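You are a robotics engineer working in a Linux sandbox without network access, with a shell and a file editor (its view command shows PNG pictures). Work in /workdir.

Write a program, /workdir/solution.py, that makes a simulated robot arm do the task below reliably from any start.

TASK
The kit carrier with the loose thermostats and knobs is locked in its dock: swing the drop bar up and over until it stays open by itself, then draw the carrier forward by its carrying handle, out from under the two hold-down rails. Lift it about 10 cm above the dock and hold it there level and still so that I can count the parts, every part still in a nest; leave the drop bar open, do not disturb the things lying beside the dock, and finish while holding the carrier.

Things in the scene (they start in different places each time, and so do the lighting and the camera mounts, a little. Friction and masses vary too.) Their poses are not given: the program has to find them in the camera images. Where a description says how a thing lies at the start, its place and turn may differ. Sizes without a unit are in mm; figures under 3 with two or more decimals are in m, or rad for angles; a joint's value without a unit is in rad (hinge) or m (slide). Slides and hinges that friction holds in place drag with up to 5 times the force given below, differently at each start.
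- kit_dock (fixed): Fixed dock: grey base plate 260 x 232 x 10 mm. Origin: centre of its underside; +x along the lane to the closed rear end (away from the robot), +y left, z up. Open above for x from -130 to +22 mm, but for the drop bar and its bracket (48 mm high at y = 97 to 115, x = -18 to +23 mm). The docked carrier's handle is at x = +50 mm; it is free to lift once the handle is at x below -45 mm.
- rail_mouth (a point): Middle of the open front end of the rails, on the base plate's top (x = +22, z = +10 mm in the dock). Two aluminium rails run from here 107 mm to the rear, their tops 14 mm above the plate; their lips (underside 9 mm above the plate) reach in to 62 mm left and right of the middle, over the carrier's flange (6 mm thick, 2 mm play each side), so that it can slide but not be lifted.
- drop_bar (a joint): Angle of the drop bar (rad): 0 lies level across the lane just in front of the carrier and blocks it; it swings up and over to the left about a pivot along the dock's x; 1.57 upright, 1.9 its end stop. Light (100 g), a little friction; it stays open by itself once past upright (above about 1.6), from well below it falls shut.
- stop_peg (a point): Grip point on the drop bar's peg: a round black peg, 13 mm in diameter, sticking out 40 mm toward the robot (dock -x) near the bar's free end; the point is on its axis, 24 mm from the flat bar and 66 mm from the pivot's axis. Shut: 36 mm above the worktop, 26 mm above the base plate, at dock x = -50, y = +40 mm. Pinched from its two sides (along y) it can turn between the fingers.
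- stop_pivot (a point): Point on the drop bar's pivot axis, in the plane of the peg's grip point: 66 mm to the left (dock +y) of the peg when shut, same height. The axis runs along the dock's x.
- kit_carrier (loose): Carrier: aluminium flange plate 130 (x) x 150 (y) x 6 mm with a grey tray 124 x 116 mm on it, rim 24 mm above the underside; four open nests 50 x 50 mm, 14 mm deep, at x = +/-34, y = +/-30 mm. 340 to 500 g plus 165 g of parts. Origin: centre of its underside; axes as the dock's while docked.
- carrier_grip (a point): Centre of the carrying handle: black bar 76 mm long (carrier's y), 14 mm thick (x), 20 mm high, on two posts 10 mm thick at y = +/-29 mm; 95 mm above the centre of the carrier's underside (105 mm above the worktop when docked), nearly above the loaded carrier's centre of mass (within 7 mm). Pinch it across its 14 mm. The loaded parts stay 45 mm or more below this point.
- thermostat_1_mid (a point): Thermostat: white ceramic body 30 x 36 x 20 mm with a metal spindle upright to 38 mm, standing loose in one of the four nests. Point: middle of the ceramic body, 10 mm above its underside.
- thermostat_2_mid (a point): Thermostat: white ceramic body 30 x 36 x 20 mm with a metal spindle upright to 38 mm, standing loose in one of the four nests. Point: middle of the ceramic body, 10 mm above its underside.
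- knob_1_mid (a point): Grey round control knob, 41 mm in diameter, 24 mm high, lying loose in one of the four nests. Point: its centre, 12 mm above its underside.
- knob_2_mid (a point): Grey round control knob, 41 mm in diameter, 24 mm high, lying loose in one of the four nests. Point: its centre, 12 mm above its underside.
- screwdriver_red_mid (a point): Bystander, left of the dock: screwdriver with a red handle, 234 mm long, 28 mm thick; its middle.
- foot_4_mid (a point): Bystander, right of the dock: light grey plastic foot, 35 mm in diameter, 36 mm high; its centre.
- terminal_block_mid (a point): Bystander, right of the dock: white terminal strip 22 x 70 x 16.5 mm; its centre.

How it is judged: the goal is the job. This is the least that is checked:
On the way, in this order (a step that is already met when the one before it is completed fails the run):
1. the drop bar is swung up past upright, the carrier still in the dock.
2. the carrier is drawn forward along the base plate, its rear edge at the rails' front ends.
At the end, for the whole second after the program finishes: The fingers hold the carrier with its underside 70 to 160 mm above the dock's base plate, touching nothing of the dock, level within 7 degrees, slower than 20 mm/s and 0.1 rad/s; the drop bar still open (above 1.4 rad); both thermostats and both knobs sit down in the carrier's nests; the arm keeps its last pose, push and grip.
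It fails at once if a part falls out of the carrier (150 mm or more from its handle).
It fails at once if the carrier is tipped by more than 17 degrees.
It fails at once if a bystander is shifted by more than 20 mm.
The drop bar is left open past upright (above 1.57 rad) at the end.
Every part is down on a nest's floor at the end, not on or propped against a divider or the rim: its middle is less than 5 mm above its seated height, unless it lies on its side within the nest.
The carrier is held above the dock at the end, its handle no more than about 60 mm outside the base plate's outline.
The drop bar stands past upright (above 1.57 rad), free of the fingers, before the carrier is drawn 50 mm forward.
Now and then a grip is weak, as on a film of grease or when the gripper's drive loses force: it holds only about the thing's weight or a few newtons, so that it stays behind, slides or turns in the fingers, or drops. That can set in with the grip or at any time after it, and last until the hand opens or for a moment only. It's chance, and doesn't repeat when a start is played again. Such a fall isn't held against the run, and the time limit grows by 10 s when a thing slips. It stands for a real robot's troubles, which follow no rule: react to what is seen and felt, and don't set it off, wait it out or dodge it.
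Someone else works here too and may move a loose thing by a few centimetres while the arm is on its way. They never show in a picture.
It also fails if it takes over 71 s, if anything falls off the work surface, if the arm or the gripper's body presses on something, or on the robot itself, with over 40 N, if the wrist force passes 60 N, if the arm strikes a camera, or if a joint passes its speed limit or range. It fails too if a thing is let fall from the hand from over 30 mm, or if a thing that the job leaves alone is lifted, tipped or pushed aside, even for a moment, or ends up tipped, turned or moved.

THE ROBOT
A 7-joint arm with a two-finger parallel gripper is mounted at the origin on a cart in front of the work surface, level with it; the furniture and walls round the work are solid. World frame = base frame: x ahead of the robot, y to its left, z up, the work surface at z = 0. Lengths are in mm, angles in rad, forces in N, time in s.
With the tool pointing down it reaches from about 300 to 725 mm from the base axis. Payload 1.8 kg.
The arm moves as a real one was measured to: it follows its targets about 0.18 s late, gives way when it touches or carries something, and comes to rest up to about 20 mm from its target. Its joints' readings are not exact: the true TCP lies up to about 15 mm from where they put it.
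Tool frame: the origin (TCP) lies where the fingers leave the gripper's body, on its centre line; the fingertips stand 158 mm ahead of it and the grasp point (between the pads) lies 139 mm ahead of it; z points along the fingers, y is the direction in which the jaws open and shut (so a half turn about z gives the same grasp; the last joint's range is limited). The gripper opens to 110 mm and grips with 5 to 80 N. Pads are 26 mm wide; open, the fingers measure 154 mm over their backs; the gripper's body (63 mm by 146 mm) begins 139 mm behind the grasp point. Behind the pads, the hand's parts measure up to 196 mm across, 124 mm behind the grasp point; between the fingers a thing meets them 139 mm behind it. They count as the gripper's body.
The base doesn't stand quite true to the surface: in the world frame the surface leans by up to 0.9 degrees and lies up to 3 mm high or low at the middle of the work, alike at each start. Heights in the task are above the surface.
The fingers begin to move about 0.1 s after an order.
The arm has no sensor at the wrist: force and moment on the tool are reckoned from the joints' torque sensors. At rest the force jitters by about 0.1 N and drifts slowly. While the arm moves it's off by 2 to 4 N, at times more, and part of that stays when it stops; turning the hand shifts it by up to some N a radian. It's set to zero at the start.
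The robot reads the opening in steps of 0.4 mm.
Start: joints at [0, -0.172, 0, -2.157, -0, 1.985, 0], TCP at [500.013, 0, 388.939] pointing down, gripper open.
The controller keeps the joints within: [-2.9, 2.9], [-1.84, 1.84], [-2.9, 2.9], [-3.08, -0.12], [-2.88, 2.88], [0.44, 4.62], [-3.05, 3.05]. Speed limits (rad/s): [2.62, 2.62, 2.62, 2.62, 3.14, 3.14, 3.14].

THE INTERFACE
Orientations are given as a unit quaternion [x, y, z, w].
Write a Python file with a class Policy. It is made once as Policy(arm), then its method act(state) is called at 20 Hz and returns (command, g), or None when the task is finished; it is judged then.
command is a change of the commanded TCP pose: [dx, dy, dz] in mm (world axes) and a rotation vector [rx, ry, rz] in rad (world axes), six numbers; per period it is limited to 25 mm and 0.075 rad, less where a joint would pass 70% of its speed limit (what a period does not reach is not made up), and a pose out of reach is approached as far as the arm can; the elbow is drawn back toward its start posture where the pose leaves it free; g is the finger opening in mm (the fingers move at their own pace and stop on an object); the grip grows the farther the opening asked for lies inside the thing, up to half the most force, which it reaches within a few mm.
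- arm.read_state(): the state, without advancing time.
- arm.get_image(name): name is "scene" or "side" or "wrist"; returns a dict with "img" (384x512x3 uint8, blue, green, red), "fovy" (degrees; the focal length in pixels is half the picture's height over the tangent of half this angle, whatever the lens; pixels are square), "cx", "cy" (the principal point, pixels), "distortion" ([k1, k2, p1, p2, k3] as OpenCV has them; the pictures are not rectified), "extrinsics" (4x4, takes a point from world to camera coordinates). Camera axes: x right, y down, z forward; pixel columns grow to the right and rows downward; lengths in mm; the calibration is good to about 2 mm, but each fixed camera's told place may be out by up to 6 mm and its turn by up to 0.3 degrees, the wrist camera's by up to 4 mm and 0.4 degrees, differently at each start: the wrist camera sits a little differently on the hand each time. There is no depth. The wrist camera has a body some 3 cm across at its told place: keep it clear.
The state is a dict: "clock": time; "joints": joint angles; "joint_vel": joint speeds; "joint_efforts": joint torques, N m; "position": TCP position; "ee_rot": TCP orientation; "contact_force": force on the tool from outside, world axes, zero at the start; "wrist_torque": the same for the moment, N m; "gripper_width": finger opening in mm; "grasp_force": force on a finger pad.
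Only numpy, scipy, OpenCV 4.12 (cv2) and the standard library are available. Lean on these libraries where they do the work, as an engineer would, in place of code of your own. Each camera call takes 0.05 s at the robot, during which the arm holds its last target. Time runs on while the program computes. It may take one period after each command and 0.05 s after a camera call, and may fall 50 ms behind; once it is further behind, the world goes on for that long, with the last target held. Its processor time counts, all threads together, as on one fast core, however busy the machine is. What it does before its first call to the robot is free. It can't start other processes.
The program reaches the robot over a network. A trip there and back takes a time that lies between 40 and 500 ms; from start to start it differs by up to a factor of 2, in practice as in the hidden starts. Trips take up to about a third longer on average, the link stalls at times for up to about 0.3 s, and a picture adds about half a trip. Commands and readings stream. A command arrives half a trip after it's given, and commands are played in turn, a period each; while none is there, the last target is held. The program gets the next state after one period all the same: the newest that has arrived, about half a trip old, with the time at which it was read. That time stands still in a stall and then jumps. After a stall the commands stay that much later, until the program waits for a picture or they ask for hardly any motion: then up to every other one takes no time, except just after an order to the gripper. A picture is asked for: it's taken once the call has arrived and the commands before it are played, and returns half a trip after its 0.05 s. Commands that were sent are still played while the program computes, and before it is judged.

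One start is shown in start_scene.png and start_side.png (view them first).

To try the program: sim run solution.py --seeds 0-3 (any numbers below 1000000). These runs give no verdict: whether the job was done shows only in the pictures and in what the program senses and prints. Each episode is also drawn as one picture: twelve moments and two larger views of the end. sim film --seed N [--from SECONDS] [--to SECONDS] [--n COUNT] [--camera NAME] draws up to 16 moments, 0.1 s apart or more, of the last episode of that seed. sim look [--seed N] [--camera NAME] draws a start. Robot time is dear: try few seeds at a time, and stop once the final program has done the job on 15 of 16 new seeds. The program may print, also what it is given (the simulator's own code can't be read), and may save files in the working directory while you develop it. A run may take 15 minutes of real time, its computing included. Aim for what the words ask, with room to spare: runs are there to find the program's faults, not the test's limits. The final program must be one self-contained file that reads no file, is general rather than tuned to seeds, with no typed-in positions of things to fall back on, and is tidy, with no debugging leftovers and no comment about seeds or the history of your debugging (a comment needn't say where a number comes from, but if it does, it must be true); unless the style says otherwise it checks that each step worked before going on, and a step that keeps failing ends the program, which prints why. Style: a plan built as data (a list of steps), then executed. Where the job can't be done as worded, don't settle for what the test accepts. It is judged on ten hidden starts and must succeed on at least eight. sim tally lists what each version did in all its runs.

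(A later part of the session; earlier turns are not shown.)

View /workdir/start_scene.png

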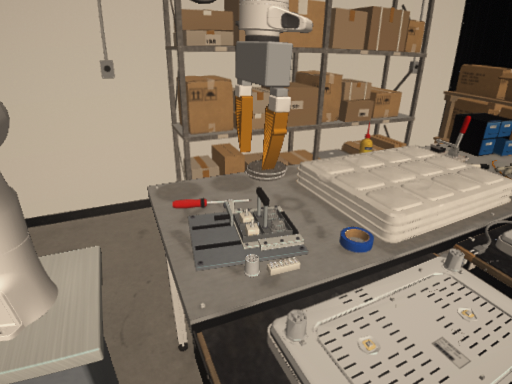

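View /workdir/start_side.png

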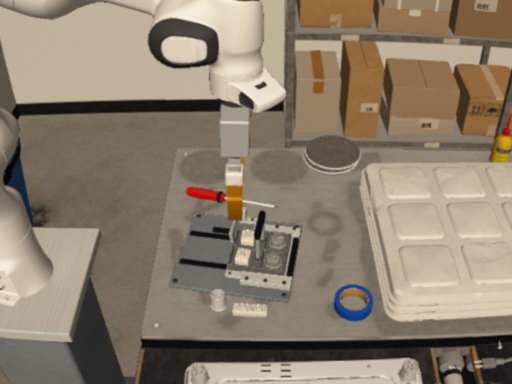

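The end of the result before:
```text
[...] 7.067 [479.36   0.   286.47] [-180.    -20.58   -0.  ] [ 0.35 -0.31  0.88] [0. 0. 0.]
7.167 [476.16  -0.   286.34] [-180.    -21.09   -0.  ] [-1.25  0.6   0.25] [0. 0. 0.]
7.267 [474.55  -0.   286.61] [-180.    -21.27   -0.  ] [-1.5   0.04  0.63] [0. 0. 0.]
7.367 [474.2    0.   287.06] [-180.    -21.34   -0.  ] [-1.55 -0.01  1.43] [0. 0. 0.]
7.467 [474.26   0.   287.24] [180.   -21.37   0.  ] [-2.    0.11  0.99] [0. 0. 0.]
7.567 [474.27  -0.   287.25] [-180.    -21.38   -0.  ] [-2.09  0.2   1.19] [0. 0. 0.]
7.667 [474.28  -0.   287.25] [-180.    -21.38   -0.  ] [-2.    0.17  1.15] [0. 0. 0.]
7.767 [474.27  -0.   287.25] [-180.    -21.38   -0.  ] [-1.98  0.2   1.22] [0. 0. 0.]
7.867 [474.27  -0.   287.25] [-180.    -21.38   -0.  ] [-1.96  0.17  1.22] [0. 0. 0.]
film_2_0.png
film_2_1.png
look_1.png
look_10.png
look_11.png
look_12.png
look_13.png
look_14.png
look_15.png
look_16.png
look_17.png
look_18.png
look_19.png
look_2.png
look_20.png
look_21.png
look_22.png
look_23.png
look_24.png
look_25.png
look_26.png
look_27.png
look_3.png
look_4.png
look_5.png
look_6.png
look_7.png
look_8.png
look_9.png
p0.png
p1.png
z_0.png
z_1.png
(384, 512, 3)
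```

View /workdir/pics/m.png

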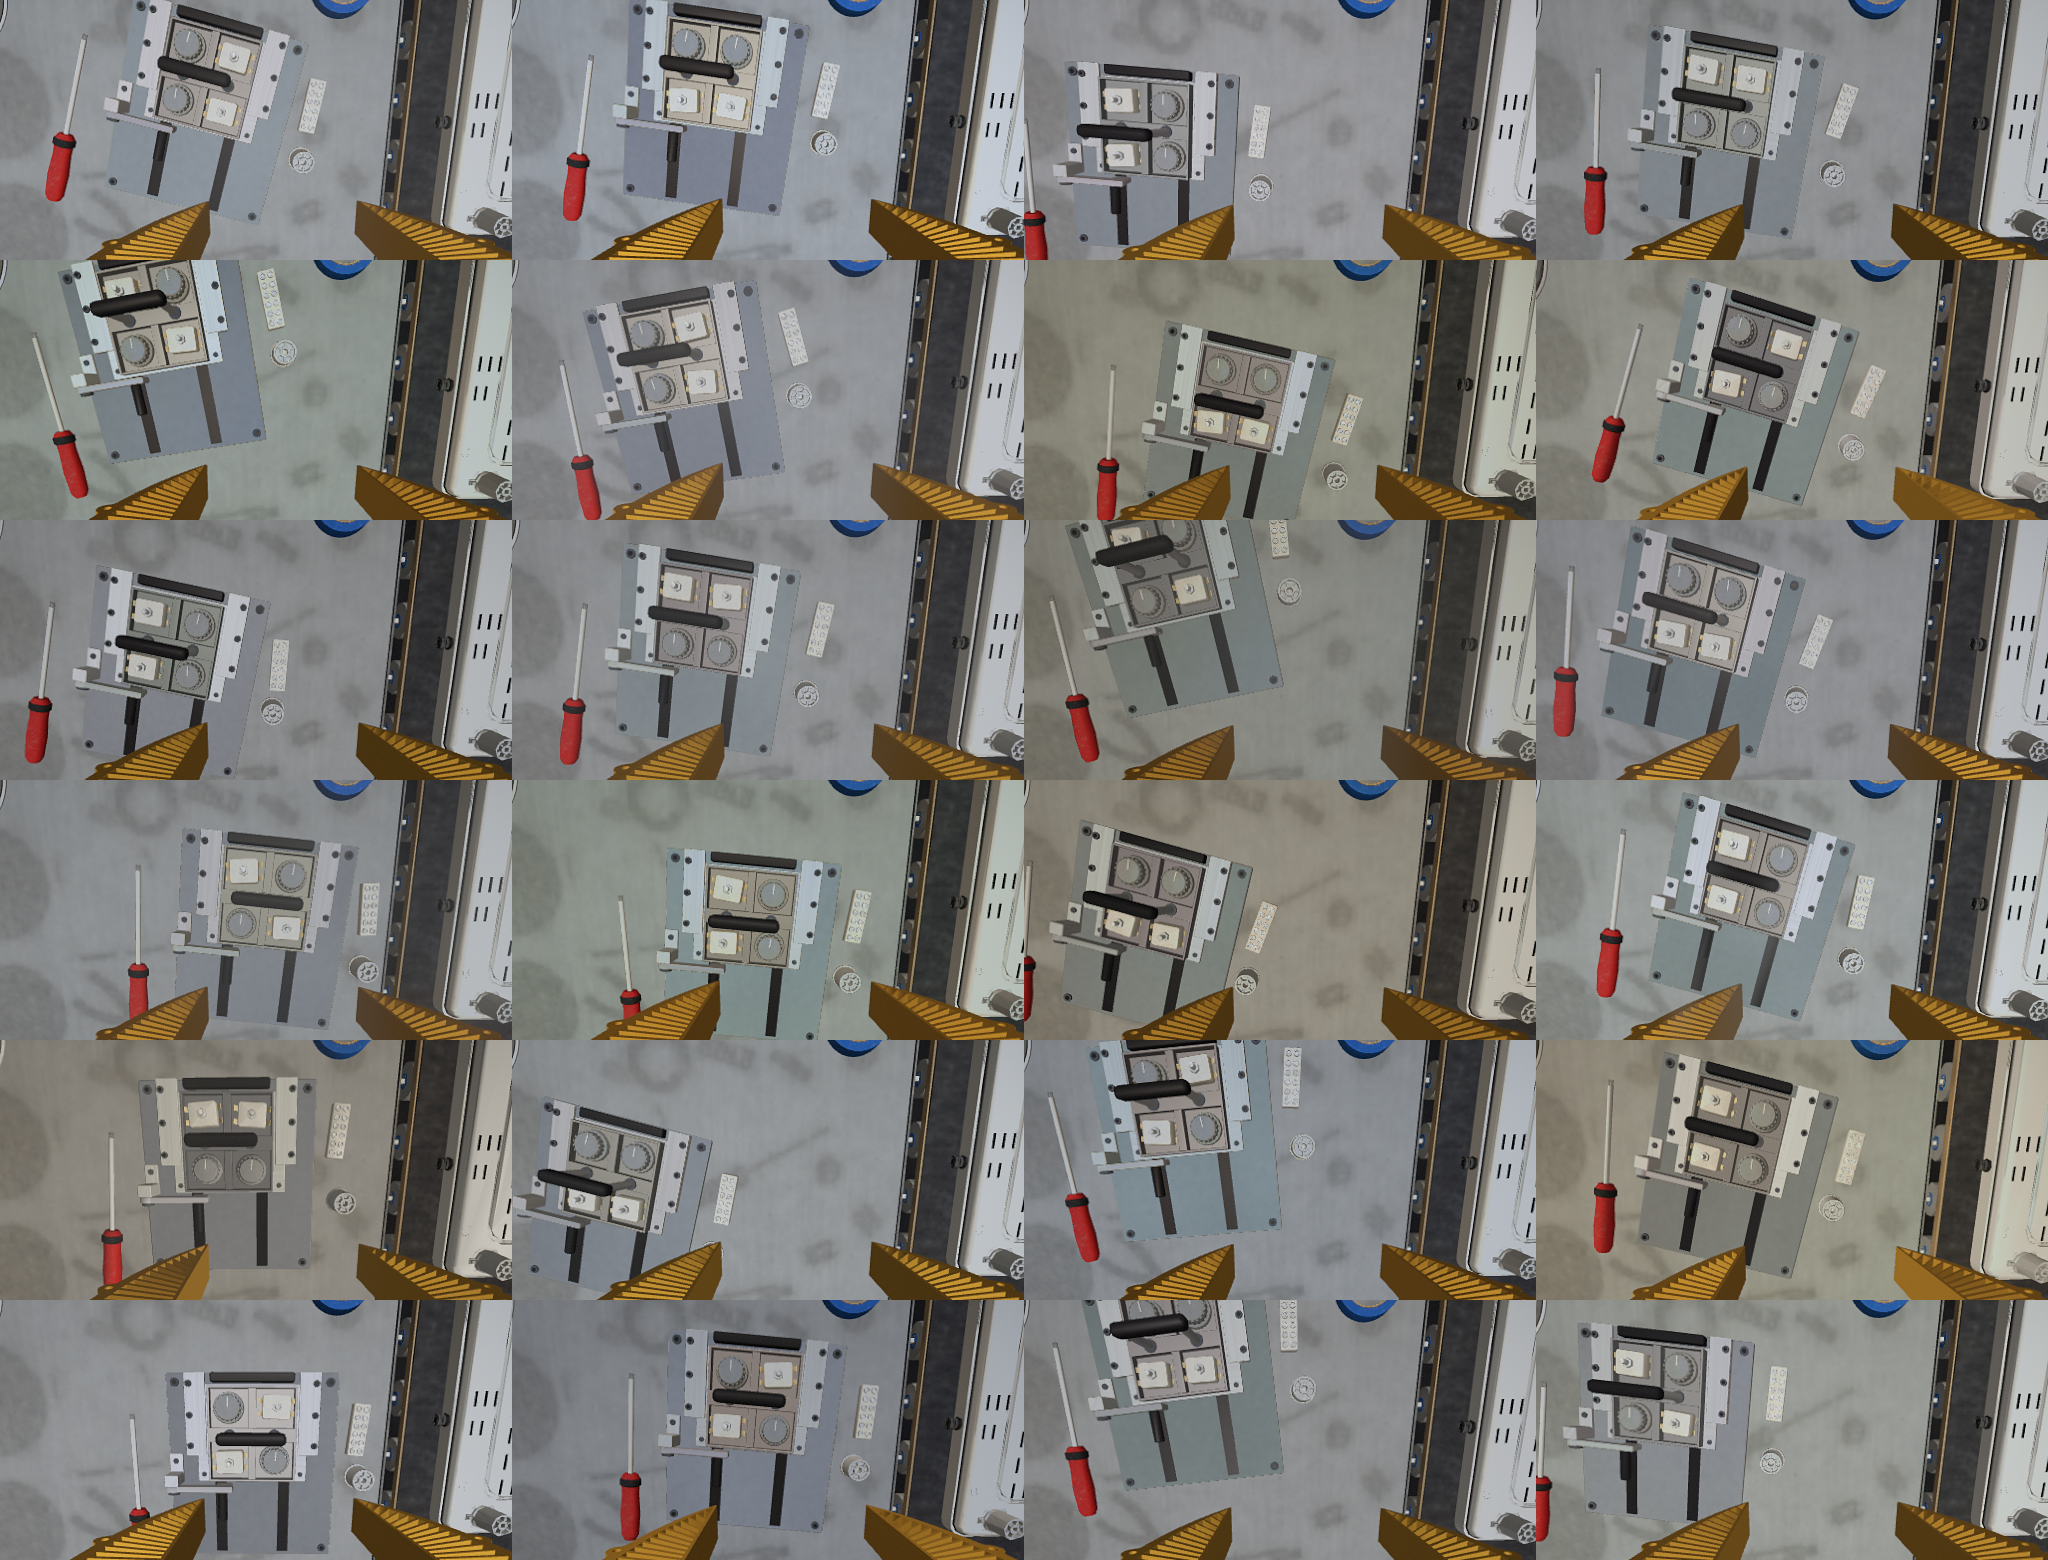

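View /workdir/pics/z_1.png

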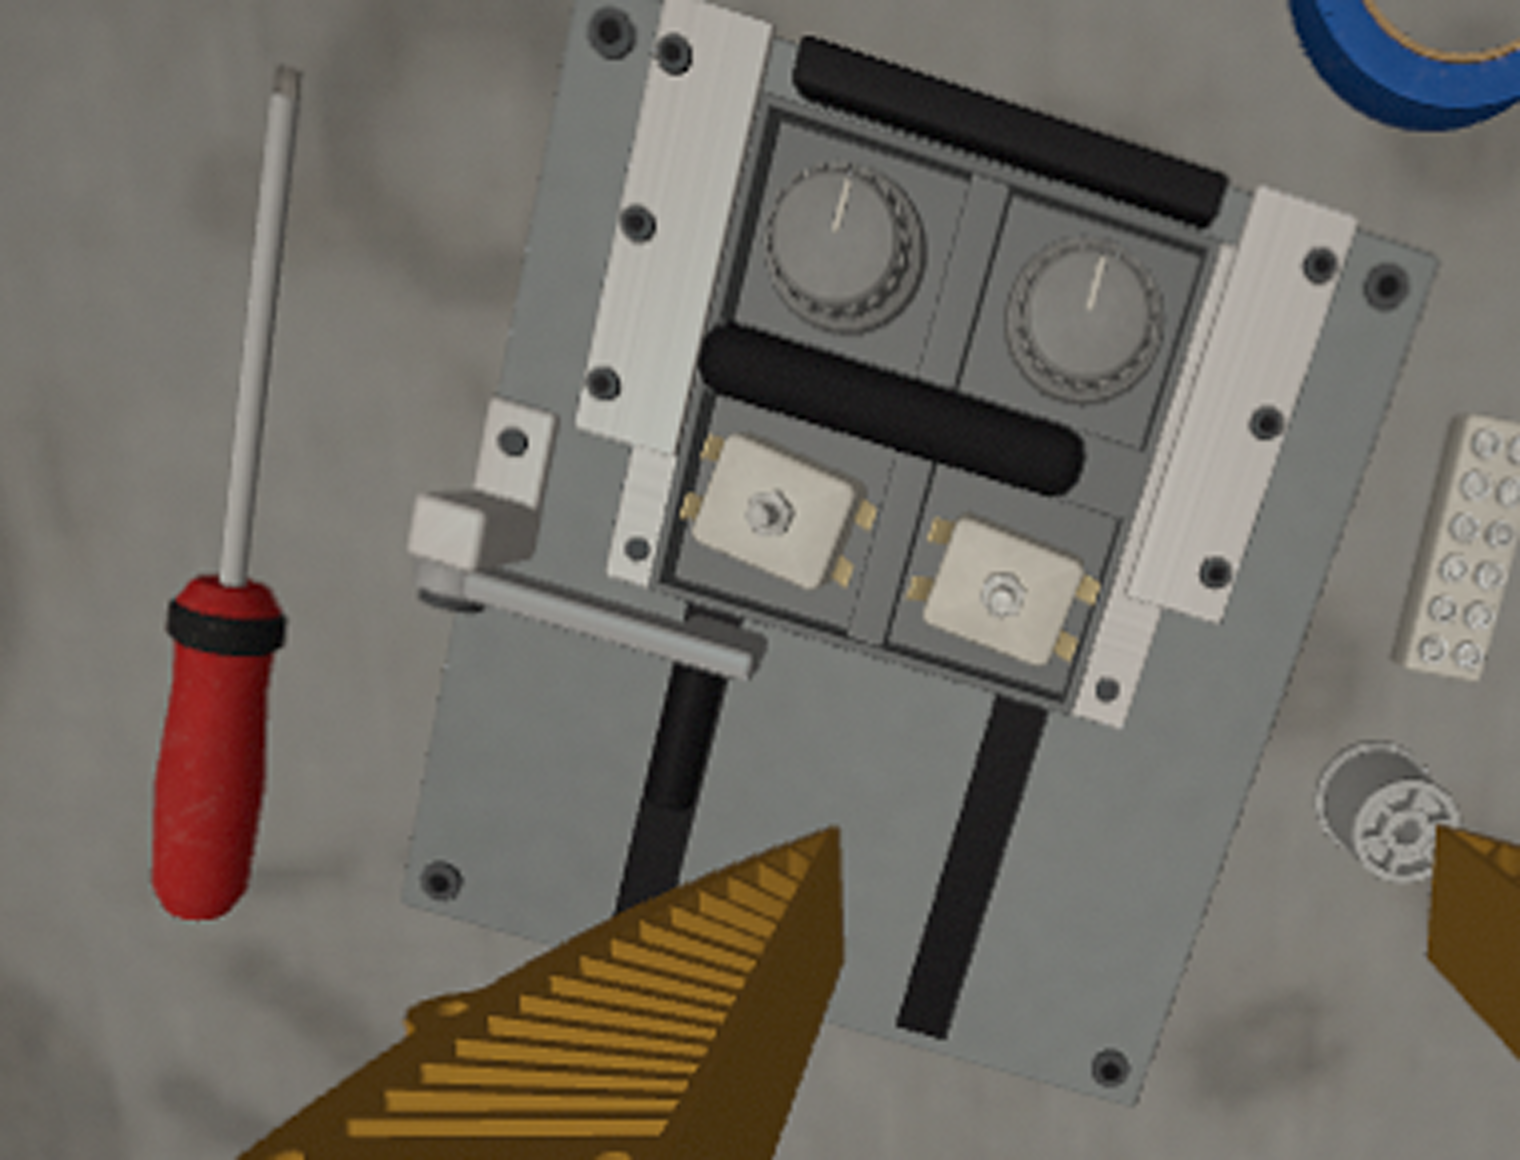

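```bash
cd /workdir; cat > ba.py <<'E'
import pickle,glob,cv2,numpy as np
from scipy.spatial.transform import Rotation as R
from scipy.optimize import least_squares
fs=sorted(glob.glob('data/probe*'))
np.set_printoptions(precision=2,suppress=True,linewidth=160)
def KD(im):
    f=192/np.tan(np.radians(im['fovy']/2)); return np.array([[f,0,im['cx']],[0,f,im['cy']],[0,0,1]]),im['distortion']
def back(im,uv,z):
    K,D=KD(im); n=cv2.undistortPoints(np.array(uv,float).reshape(-1,1,2),K,D).reshape(-1,2)
    T=np.linalg.inv(im['extrinsics']); d=np.c_[n,np.ones(len(n))]@T[:3,:3].T
    return T[:3,3]+d*((z-T[2,3])/d[:,2])[:,None]
def proj(im,P,E=None):
    K,D=KD(im);E=im['extrinsics'] if E is None else E
    return cv2.projectPoints(np.array(P,float),cv2.Rodrigues(E[:3,:3])[0],E[:3,3],K,D)[0].reshape(-1,2)
rec,log=pickle.load(open(fs[1],'rb'))
w=[im for n,im,_ in rec if n=='wrist']
px=(np.array([[610,32],[1387,286],[440,882],[1109,1069],[674,53],[637,223],[603,383],[1320,265],[1266,423],[1215,572],[512,441],[637,548],[1107,690],[403,902],[1137,1105],[1438,260],[897,1026],[946,1040],[994,697],[1046,712],[803,36],[1230,176]])+.5)/4-.5
z=np.array([11]*4+[25]*6+[16,16,16,10,10,10,10,10,10,10,24,24.])
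P=back(w[2],px,z)
ex=(P[15]-P[14]);ex/=np.linalg.norm(ex); ey=np.cross([0,0,1],ex); o=P[:4].mean(0);o[2]=0
print(o); Q=np.c_[(P-o)@ex,(P-o)@ey,z];print(Q)
# multi-view triangulation
import itertools
def blob(im,uv):
    g=cv2.cvtColor(im['img'],cv2.COLOR_BGR2GRAY).astype(np.float32)
    r=cv2.GaussianBlur(g,(0,0),4)-cv2.GaussianBlur(g,(0,0),1.6)
    u,v=np.round(uv).astype(int)
    if min(u,v)<7 or u>500 or v>370: return None
    p=r[v-4:v+5,u-4:u+5]; j,i=np.unravel_index(p.argmax(),p.shape)
    if min(i,j)==0 or max(i,j)==8 or p.max()<8: return None
    return np.array([u-4+i+.5*(p[j,i-1]-p[j,i+1])/(p[j,i-1]-2*p[j,i]+p[j,i+1]),v-4+j+.5*(p[j-1,i]-p[j+1,i])/(p[j-1,i]-2*p[j,i]+p[j+1,i])])
for k in range(13):
    obs=[(im,blob(im,proj(im,P[k:k+1])[0])) for im in w]; obs=[o_ for o_ in obs if o_[1] is not None]
    s=least_squares(lambda X:np.concatenate([proj(im,X[None])[0]-uv for im,uv in obs]),P[k],loss='soft_l1')
    print(k,len(obs),np.array([(s.x-o)@ex,(s.x-o)@ey,s.x[2]]),np.abs(s.fun).max())
# fingers
st=rec[8][2];T=np.eye(4);T[:3,:3]=R.from_quat(st['ee_rot']).as_matrix();T[:3,3]=st['position']
E=w[2]['extrinsics']@T
print(np.linalg.inv(E))
print(proj(w[2],[[13,-55.2,158],[-13,-55.2,158],[13,55.2,158],[-13,55.2,158]],E))
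ims=[cv2.imread(f'pics/look_{s}.png') for s in (1,5,11,19)]
cv2.imwrite('pics/f.png',np.vstack([cv2.resize(i[190:350,100:460],None,fx=3,fy=3,interpolation=cv2.INTER_NEAREST) for i in ims[1:]]))
E
python3 ba.py
```

View /workdir/pics/f.png

```text
[577.14  58.1    0.  ]
[[ 119.31  105.86   11.  ]
 [ 119.12 -106.     11.  ]
 [-119.19  104.73   11.  ]
 [-119.23 -104.59   11.  ]
 [ 116.23   84.38   25.  ]
 [  75.34   84.33   25.  ]
 [  34.78   84.13   25.  ]
 [ 115.89  -84.65   25.  ]
 [  75.12  -84.39   25.  ]
 [  34.6   -84.13   25.  ]
 [  12.71  107.46   16.  ]
 [  -5.45   68.67   16.  ]
 [  -5.77  -67.21   16.  ]
 [-129.16  114.63   10.  ]
 [-128.87 -116.93   10.  ]
 [ 129.44 -116.93   10.  ]
 [-124.81  -38.13   10.  ]
 [-124.94  -53.81   10.  ]
 [ -18.    -37.45   10.  ]
 [ -17.87  -53.05   10.  ]
 [ 129.27   55.11   24.  ]
 [ 129.37  -55.93   24.  ]]
0 2 [118.33 102.62  18.9 ] 1.4917112464038382
1 3 [ 119.09 -106.53   14.03] 1.0157918273627615
2 3 [-113.89  100.31   22.49] 0.8764525780626968
3 4 [-118.62 -104.54   12.83] 4.028674797749716
4 2 [115.18  81.09  32.99] 1.4452264940373993
5 3 [75.03 79.43 36.81] 1.0231563669667878
6 3 [35.56 79.61 35.47] 0.8592239337720855
7 3 [115.77 -84.91  27.96] 1.0405917992960667
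8 3 [ 75.37 -84.82  27.49] 0.9670344816237844
9 3 [ 34.98 -84.58  27.6 ] 1.00191791631255
10 3 [ 14.11 101.93  27.65] 0.7912662253884548
11 3 [-3.49 65.07 27.03] 0.8460674254220066
12 3 [ -4.7  -67.62  19.21] 0.845401535847941
[[  0.    -0.98  -0.21  70.17]
 [  1.     0.    -0.   -20.13]
 [  0.    -0.21   0.98 -62.  ]
 [  0.     0.     0.     1.  ]]
[[206.8  203.82]
 [207.9  237.23]
 [356.73 203.93]
 [354.29 237.31]]
```

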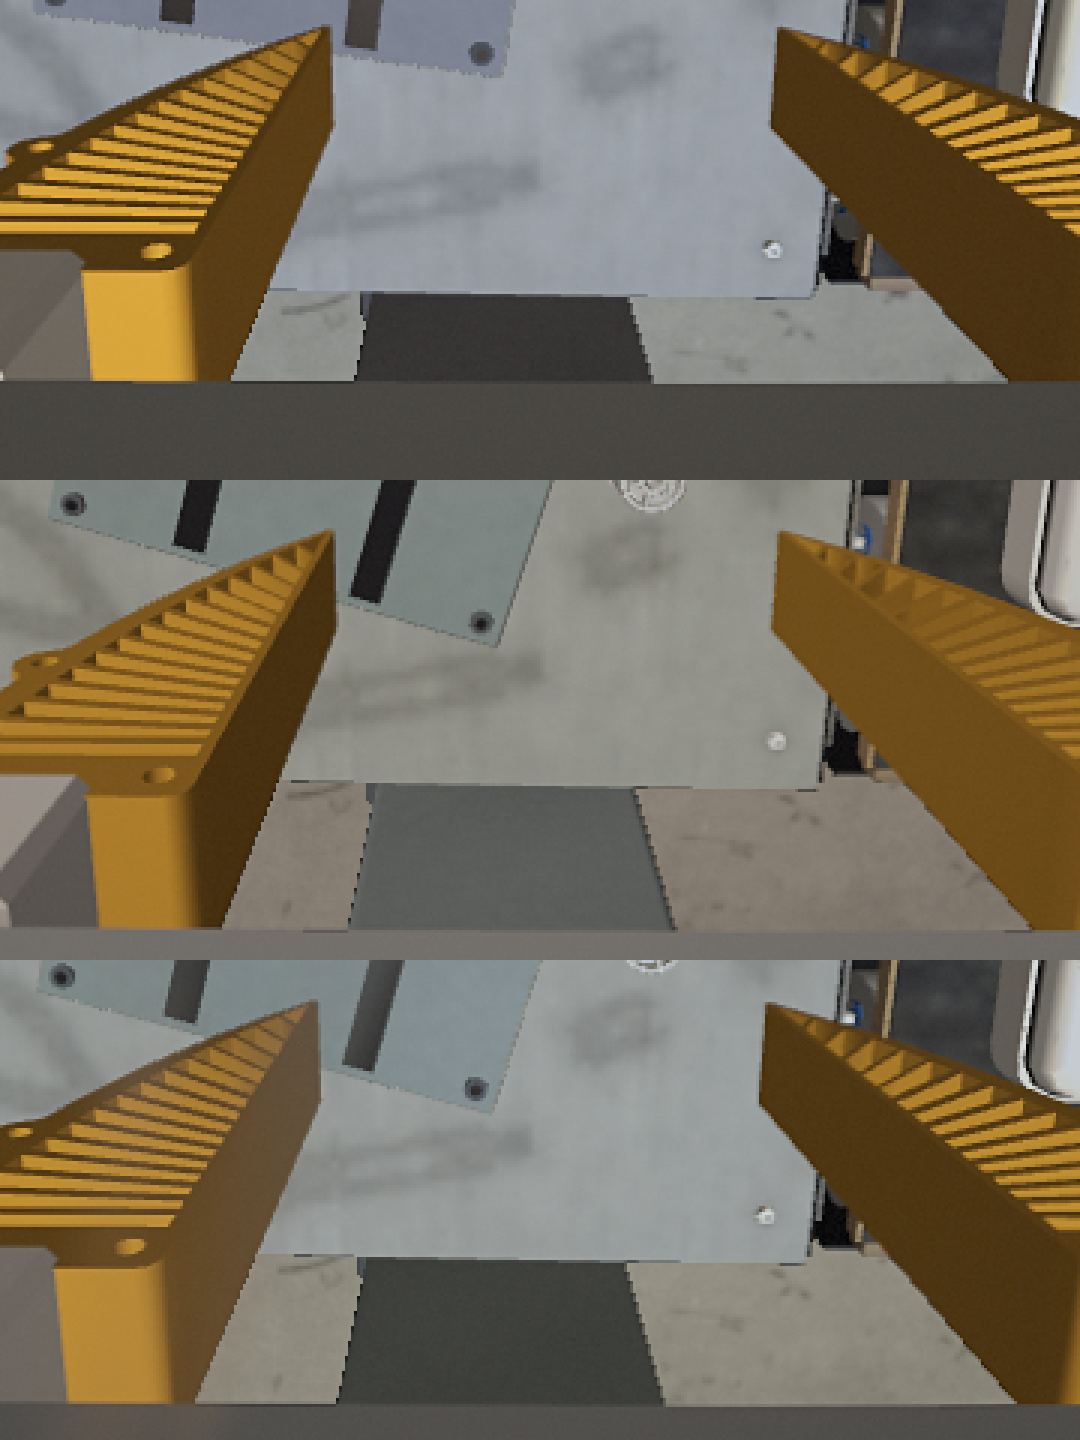

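```bash
cd /workdir; cat > vis.py <<'E'
from dataclasses import dataclass

import cv2
import numpy as np
from scipy.ndimage import map_coordinates
from scipy.optimize import least_squares
from scipy.spatial import cKDTree
from scipy.spatial.transform import Rotation

FINGER_TIP = 158.0
PAD_HALF_WIDTH = 13.0
PLATE_TOP=10.
DOCK_SCREWS = np.array(
    [[x, y, 11.0] for x in (-120, 120) for y in (-106, 106)]
    + [[x, y, 25.0] for x in (35, 76, 117) for y in (-85, 85)]
    + [[13, 106, 16.0]])
class StepFailed(Exception): pass

def pose(position=(0, 0, 0), rotvec=(0, 0, 0)):
    matrix = np.eye(4)
    matrix[:3, :3] = Rotation.from_rotvec(rotvec).as_matrix()
    matrix[:3, 3] = position
    return matrix

def apply(matrix, points):
    return np.asarray(points, float) @ matrix[:3, :3].T + matrix[:3, 3]

inv=np.linalg.inv

class View:
    def __init__(self, shot, mount_error=np.eye(4)):
        focal = shot["img"].shape[0] / 2 / np.tan(np.radians(shot["fovy"]) / 2)
        self.K = np.array([[focal, 0, shot["cx"]], [0, focal, shot["cy"]], [0, 0, 1]])
        self.bgr = cv2.undistort(shot["img"], self.K, np.asarray(shot["distortion"])).astype(np.float32)
        self.grey = self.bgr.mean(axis=2)
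        self.orange = self.bgr[..., 2] - self.bgr[..., 0]
        self.from_world = mount_error @ shot["extrinsics"]
    def project(self, frame, points):
        p = apply(self.from_world @ frame, points) @ self.K.T
        return p[..., :2] / p[..., 2:]
    def on_plane(self, frame, pixels, z):
        camera = inv(self.from_world @ frame)
        rays = np.c_[pixels, np.ones(len(pixels))] @ inv(self.K).T @ camera[:3, :3].T
        return camera[:3, 3] + rays * ((z - camera[2, 3]) / rays[:, 2:])
    def dots(self, distance):
        sigma = 2.2 * self.K[0, 0] / distance
        smooth = cv2.GaussianBlur(np.log(self.grey + 20), (0, 0), sigma)
        xx, yy, xy = (cv2.Sobel(smooth, cv2.CV_32F, i, j, scale=sigma**2 / 4) for i, j in ((2, 0), (0, 2), (1, 1)))
        strength = (xx + yy) / 2 - np.hypot((xx - yy) / 2, xy)
        peaks = (strength == cv2.dilate(strength, np.ones((5, 5)))) & (strength > 0.025) & (self.orange < 40)
        peaks[:5] = peaks[-5:] = peaks[:, :5] = peaks[:, -5:] = False
        v, u = np.nonzero(peaks)
        s = xx + yy
        gx,gy=(cv2.Sobel(smooth, cv2.CV_32F, i, j, scale=sigma**2 / 8)[v,u] for i, j in ((1, 0), (0, 1)))
        H=np.moveaxis(np.array([[xx[v,u],xy[v,u]],[xy[v,u],yy[v,u]]]),2,0)
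        step=np.linalg.solve(H,np.c_[gx,gy][...,None])[...,0]
        ok=np.abs(step).max(axis=1)<1.5
        self.str=strength[v,u][ok]
        return (np.c_[u,v]-step)[ok]

def sample(image, pixels):
    return map_coordinates(image, [pixels[..., 1], pixels[..., 0]], order=1, cval=np.nan)

def find_mount_error(view, tool, opening, dbg=False):
    starts, ends = [], []
    for side in (-1, 1):
        y = side * opening / 2
        corner = np.array([-PAD_HALF_WIDTH, y, FINGER_TIP])
        for along, span in (([1, 0, 0], (7, 19)), ([0, 0, -1], (15, 70))):
            for s in np.linspace(*span, 12):
                starts.append(corner + s * np.array(along))
                ends.append(starts[-1] + along)
    starts = np.array(starts)
    pixels = view.project(tool, starts)
    tangent = view.project(tool, ends) - pixels
    normal = tangent[:, ::-1] * [1, -1] / np.linalg.norm(tangent, axis=1, keepdims=True)
    normal *= np.sign(normal[:, :1] * starts[:, 1:2])
    offsets = np.arange(-14, 14.01, 0.25)
    rise = sample(cv2.GaussianBlur(view.orange, (0, 0), 1.0), pixels[:, None] + (offsets[:,None]+.75) * normal[:, None]) - sample(cv2.GaussianBlur(view.orange, (0, 0), 1.0), pixels[:, None] + (offsets[:,None]-.75) * normal[:, None])
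    first = np.argmax(rise > 12, axis=1)
    near = np.abs(np.arange(len(offsets)) - first[:, None] - 3) <= 8
    weight = np.clip(rise - 8, 0, None) * near + 1e-9
    edge = pixels + normal * ((weight * offsets).sum(1) / weight.sum(1))[:, None]
    in_camera = apply(view.from_world @ tool, starts)
    def residual(x):
        p = apply(pose(x[:3], x[3:]), in_camera) @ view.K.T
        return np.r_[((p[:, :2] / p[:, 2:] - edge) * normal).sum(1) / 0.7, x[:3] / 2.5, x[3:] / 0.004]
    fit = least_squares(residual, np.zeros(6), loss="soft_l1", x_scale=[1,1,1,.01,.01,.01])
    if dbg: print(fit.x[:3],np.degrees(fit.x[3:]),np.median(np.abs(fit.fun[:-6]))*.7, np.abs(fit.fun[:-6]).max()*.7, 'tip',apply(inv(view.from_world@tool)@pose(fit.x[:3], fit.x[3:])@view.from_world@tool,[0,0,150])-[0,0,150])
    return pose(fit.x[:3], fit.x[3:])

def search_dock(view):
    world = np.eye(4)
    dots = view.dots(inv(view.from_world)[2, 3])
    seen = np.array([view.on_plane(world, dots, z) for z in DOCK_SCREWS[:, 2]])
    best = (0, None)
    for yaw in np.radians(np.arange(-60, 60.1, 1.5)):
        votes = (seen - apply(pose(rotvec=[0, 0, yaw]), DOCK_SCREWS)[:, None]).reshape(-1, 3)
        distance, _ = cKDTree(votes).query(votes, k=len(DOCK_SCREWS), distance_upper_bound=8)
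        score = np.exp(-(distance / 5) ** 2).sum(axis=1)
        if score.max() > best[0]:
            best = (score.max(), pose(votes[score.argmax()], [0, 0, yaw]))
    return best[1]

def fit_dock(view, guess, dbg=False):
    dots = view.dots(inv(view.from_world @ guess)[2, 3] - PLATE_TOP)
    tree = cKDTree(dots)
    dock = guess
    for gate in (12, 5, 2.5):
        distance, index = tree.query(view.project(dock, DOCK_SCREWS))
        found = distance < gate
        if found.sum() < 5:
            raise StepFailed(f"only {found.sum()} of the dock's screws are seen")
        def residual(x):
            moved = dock @ pose(x[:3], x[3:])
            error = view.project(moved, DOCK_SCREWS[found]) - dots[index[found]]
            return np.r_[error.ravel() / 0.4, moved[:2, 2] / 0.02]
        fit = least_squares(residual, np.zeros(6), loss="soft_l1", x_scale=[1,1,1,.01,.01,.01])
        dock = dock @ pose(fit.x[:3], fit.x[3:])
    if dbg: print(len(dots),found.sum(),dock[:3,3],Rotation.from_matrix(dock[:3,:3]).as_euler('xyz',degrees=True),np.sqrt(np.mean(fit.fun[:-2]**2))*.4, 'minstr %.3f'%view.str[index[found]].min())
    view.obs=(np.nonzero(found)[0],dots[index[found]])
    return dock
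E
cat > t1.py <<'E'
from vis import *
import pickle,glob,time
np.set_printoptions(precision=2,suppress=True,linewidth=160)
shots=[]
for f in sorted(glob.glob('data/probe*')):
    rec,_=pickle.load(open(f,'rb'))
    shots+=[(im,st) for n,im,st in rec if n=='wrist']
for s in range(4,28):
    shots.append((dict(shots[0][0],img=cv2.imread(f'pics/look_{s}.png')),shots[0][1]))
views=[]
for im,st in shots:
    tool=pose(st['position'],Rotation.from_quat(st['ee_rot']).as_rotvec())
    t=time.process_time()
    M=find_mount_error(View(im),tool,st['gripper_width'],True)
    v=View(im,M)
    try:
        d=fit_dock(v,search_dock(v),True); views.append((v,d))
    except StepFailed as e: print('FAIL',e)
print(time.process_time()-t)
def model(p):
    return np.array([[x, y, p[0]] for x in (-120, 120) for y in (-p[1], p[1])]+[[x,y,p[2]] for x in p[3:6] for y in (-p[6],p[6])]+[p[7:10]])
def res(x):
    M=model(x[:10]); return np.concatenate([(v.project(d@pose(x[10+6*i:13+6*i],x[13+6*i:16+6*i]/100),M[v.obs[0]])-v.obs[1]).ravel() for i,(v,d) in enumerate(views)]+[[x[0]-11]])
s=least_squares(res,np.r_[11,106,25,35,76,117,85,13,106,16,np.zeros(6*len(views))],loss='soft_l1',f_scale=.4)
print(s.x[:10],s.fun.std())
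E
python3 t1.py
```

```text
[-1.06  0.7   0.57] [-0.05 -0.2  -0.11] 0.060959282738308175 5.011243223767142 tip [-0.95 -1.81  0.43]
56 8 [619.31 112.91  -2.67] [-0.92 -0.29 14.99] 0.3099338525508645 minstr 0.139
[-1.14  0.68  1.01] [-0.04 -0.17 -0.09] 0.049000582375853745 3.2919999929640245 tip [-1.03 -1.78  0.86]
63 10 [618.2  112.74  -3.05] [-0.74  0.11 14.99] 0.20460799372908323 minstr 0.106
[-1.16  0.79  0.85] [-0.03 -0.18 -0.12] 0.06662740168787651 0.23049478198166268 tip [-1.04 -1.81  0.7 ]
40 8 [617.86 115.41  -1.21] [-1.06 -0.42 15.16] 0.30035117877950046 minstr 0.145
[-1.29  0.76  1.07] [-0.05 -0.14 -0.12] 0.05687847231287116 0.20912327079107182 tip [-1.11 -1.77  0.88]
39 10 [618.71 121.39   1.16] [-0.46 -0.09 15.24] 0.2842248011757838 minstr 0.123
[2.14 1.79 0.13] [ 0.01 -0.14 -0.28] 0.08346038712279429 8.256101509790614 tip [-1.64  1.72 -0.16]
87 9 [579.93  57.46  -3.35] [ -0.39  -0.32 -17.26] 0.35717224967513445 minstr 0.186
[2.31 1.62 0.57] [-0.01 -0.16 -0.25] 0.06580863381816796 0.5827003421292993 tip [-1.66  1.8   0.28]
102 11 [578.72  57.14  -3.69] [ -0.16  -0.39 -17.25] 0.285276235490019 minstr 0.168
[2.41 1.47 0.57] [-0.03 -0.19 -0.26] 0.05626403698556975 0.23202322086426846 tip [-1.6   1.8   0.29]
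52 11 [578.6   59.39  -1.63] [ -0.12  -0.57 -17.05] 0.35734916354837976 minstr 0.181
[2.41 1.54 0.49] [-0.03 -0.18 -0.26] 0.06363743408181462 0.2622565937270489 tip [-1.64  1.81  0.21]
46 11 [579.92  65.15  -0.02] [  0.13  -0.3  -16.79] 0.3119162066499379 minstr 0.078
[ 1.18 -2.05  3.22] [ 0.06 -0.1  -0.25] 0.07421976133590266 8.20692652234493 tip [1.63 0.9  3.7 ]
82 10 [574.26  96.44  -4.79] [ -0.5   -0.18 -14.9 ] 0.3194903375502868 minstr 0.097
[ 1.54 -2.99  1.51] [ 0.21  0.08 -0.04] 0.08173972919168027 12.072788791360155 tip [3.41 1.85 2.34]
92 10 [576.39 102.24  -4.47] [-0.26 -0.25 -8.06] 0.29114588772499556 minstr 0.104
[ 2.01  0.44 -1.95] [ 0.04 -0.03 -0.19] 0.06508833716359295 9.269202391010095 tip [ 0.18  1.97 -1.93]
82 9 [510.57 204.24  -6.05] [-0.36 -0.46 -4.84] 0.2300612261723478 minstr 0.092
[-0.01 -0.22 -0.17] [ 0.04  0.01 -0.05] 0.05415865745307204 7.250392370703485 tip [ 0.43  0.04 -0.07]
119 9 [546.07 114.3   -5.17] [-0.43 -0.32 -9.73] 0.30602526933946383 minstr 0.125
[-0.64  0.71  0.05] [0.03 0.1  0.12] 0.07539033509992746 6.378411472124203 tip [-0.62 -0.29 -0.1 ]
101 9 [601.75 141.79  -4.09] [-0.59 -0.3   9.43] 0.3118494406876304 minstr 0.095
[ 2.29 -0.17 -0.15] [ 0.13  0.09 -0.03] 0.08658155677987718 9.129397200909018 tip [0.69 2.66 0.01]
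73 10 [550.65 133.68  -4.29] [-0.59 -0.54  9.05] 0.2797590281597914 minstr 0.093
[-1.13  0.88  3.25] [-0.01 -0.18 -0.12] 0.05887346286173988 3.921307270161589 tip [-1.54 -1.76  3.05]
98 11 [499.56  83.71  -5.02] [ -0.27  -0.41 -12.52] 0.2951204454511644 minstr 0.144
[1.63 2.1  2.78] [0.03 0.21 0.1 ] 0.06427611891246547 6.149184432408301 tip [-2.53  2.39  2.24]
92 11 [547.54  81.96  -4.6 ] [ -0.29  -0.39 -16.67] 0.27776494414505865 minstr 0.166
[ 0.43 -0.74 -2.05] [ 0.11 -0.04 -0.11] 0.08898952132365817 9.586788648248469 tip [ 1.6   0.32 -1.69]
96 10 [515.95 141.81  -5.32] [ -0.31  -0.39 -11.7 ] 0.283429946851496 minstr 0.176
[ 2.53  0.08 -0.79] [0.11 0.18 0.04] 0.05769730727899065 9.017150633118952 tip [ 0.49  3.21 -0.72]
79 11 [548.88 116.01  -4.12] [-0.47 -0.62 -8.72] 0.30733368799850974 minstr 0.078
[1.49 1.65 0.69] [ 0.13  0.01 -0.13] 0.12759211989614033 7.575186589638708 tip [-1.23  1.6   0.49]
59 7 [615.4  157.49  -2.23] [-0.84 -0.64 11.75] 0.30469920257978966 minstr 0.084
[-2.2  -0.53 -1.55] [-0.03 -0.17 -0.04] 0.05354732803600968 6.807966761553628 tip [ 0.73 -2.82 -1.39]
87 9 [558.4  147.82  -4.92] [ -0.43  -0.4  -16.17] 0.2883566691999 minstr 0.080
[ 0.3   1.76 -0.69] [-0.03  0.04  0.05] 0.055641940018688996 5.424226324572905 tip [-1.69  0.43 -1.09]
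62 10 [525.27  12.85  -4.09] [-0.35 -0.24 -5.8 ] 0.3076148967833514 minstr 0.069
[-0.37 -1.83 -2.22] [0.1  0.22 0.11] 0.08224183365279819 9.49230407097303 tip [ 2.62  0.43 -1.75]
94 10 [496.84  50.44  -4.67] [-0.04 -0.11 -5.25] 0.28864471255433694 minstr 0.137
[ 1.15  2.35 -1.56] [0.04 0.07 0.04] 0.08291327691751753 6.624288407155604 tip [-1.84  1.4  -2.  ]
93 9 [521.77 206.15  -6.23] [ -0.16  -0.79 -15.  ] 0.22130923261572813 minstr 0.145
[-1.18  0.33  1.15] [0.06 0.01 0.12] 0.06801029306336265 4.798914399722322 tip [-0.38 -1.18  1.12]
96 11 [551.89  82.81  -3.75] [ -0.11  -0.65 -15.79] 0.29446143507373945 minstr 0.110
[ 1.06 -0.   -0.42] [ 0.05 -0.01 -0.13] 0.065450475398637 8.733192656815092 tip [ 0.34  1.09 -0.33]
75 10 [544.94  57.24  -3.39] [-0.37  0.12  0.18] 0.25713663602489073 minstr 0.135
[ 0.89 -1.31 -0.7 ] [0.12 0.13 0.01] 0.08554638280305327 8.984822310944272 tip [ 1.87  1.38 -0.31]
89 9 [499.18 245.72  -7.4 ] [ -0.32  -0.81 -14.57] 0.25054847853576406 minstr 0.115
[1.44 0.52 2.43] [ 0.1   0.02 -0.1 ] 0.08477630063983188 7.267865074588524 tip [-0.61  1.56  2.39]
107 9 [596.87 146.43  -3.44] [-0.77 -0.54  4.88] 0.32999475671540107 minstr 0.116
[ 0.82  1.28 -1.48] [0.02 0.18 0.17] 0.0737747578496698 7.5599537068945715 tip [-0.91  1.44 -1.76]
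95 11 [555.4  105.6   -3.65] [ -0.24  -0.26 -13.76] 0.2667077665631988 minstr 0.173
[-2.51 -1.68  0.89] [ 0.72  0.04 -0.06] 0.08712453966409743 7.578106739567813 tip [ 4.16 -2.34  2.08]
96 10 [496.73  21.87  -4.61] [-0.19  0.31 -0.26] 0.32137803062585824 minstr 0.083
[-1.16  0.89  1.47] [ 0.06 -0.14 -0.02] 0.15684389880916164 3.696622822257996 tip [-0.97 -1.72  1.37]
116 11 [549.54  40.91  -2.88] [-0.26 -0.4  -4.91] 0.29710475406940784 minstr 0.173
[-0.01  2.66  0.51] [-0.01 -0.06 -0.  ] 0.07085914775430757 5.946991506657413 tip [-2.76 -0.24 -0.06]
97 6 [620.5  145.58  -5.3 ] [ 0.28 -0.27  6.89] 0.3562038981614333 minstr 0.125
[ 3.02 -0.84  1.99] [ 0.13  0.17 -0.03] 0.0402894635618133 9.757012608371149 tip [0.93 3.7  2.23]
81 10 [555.06 205.85  -6.2 ] [-0.34 -0.72 -6.49] 0.22663728414593665 minstr 0.164
0.08128751000000012
[ 11.   105.75  25.39  35.57  76.24 116.91  84.4   13.18 107.88  14.77] 0.057206032419001934
```

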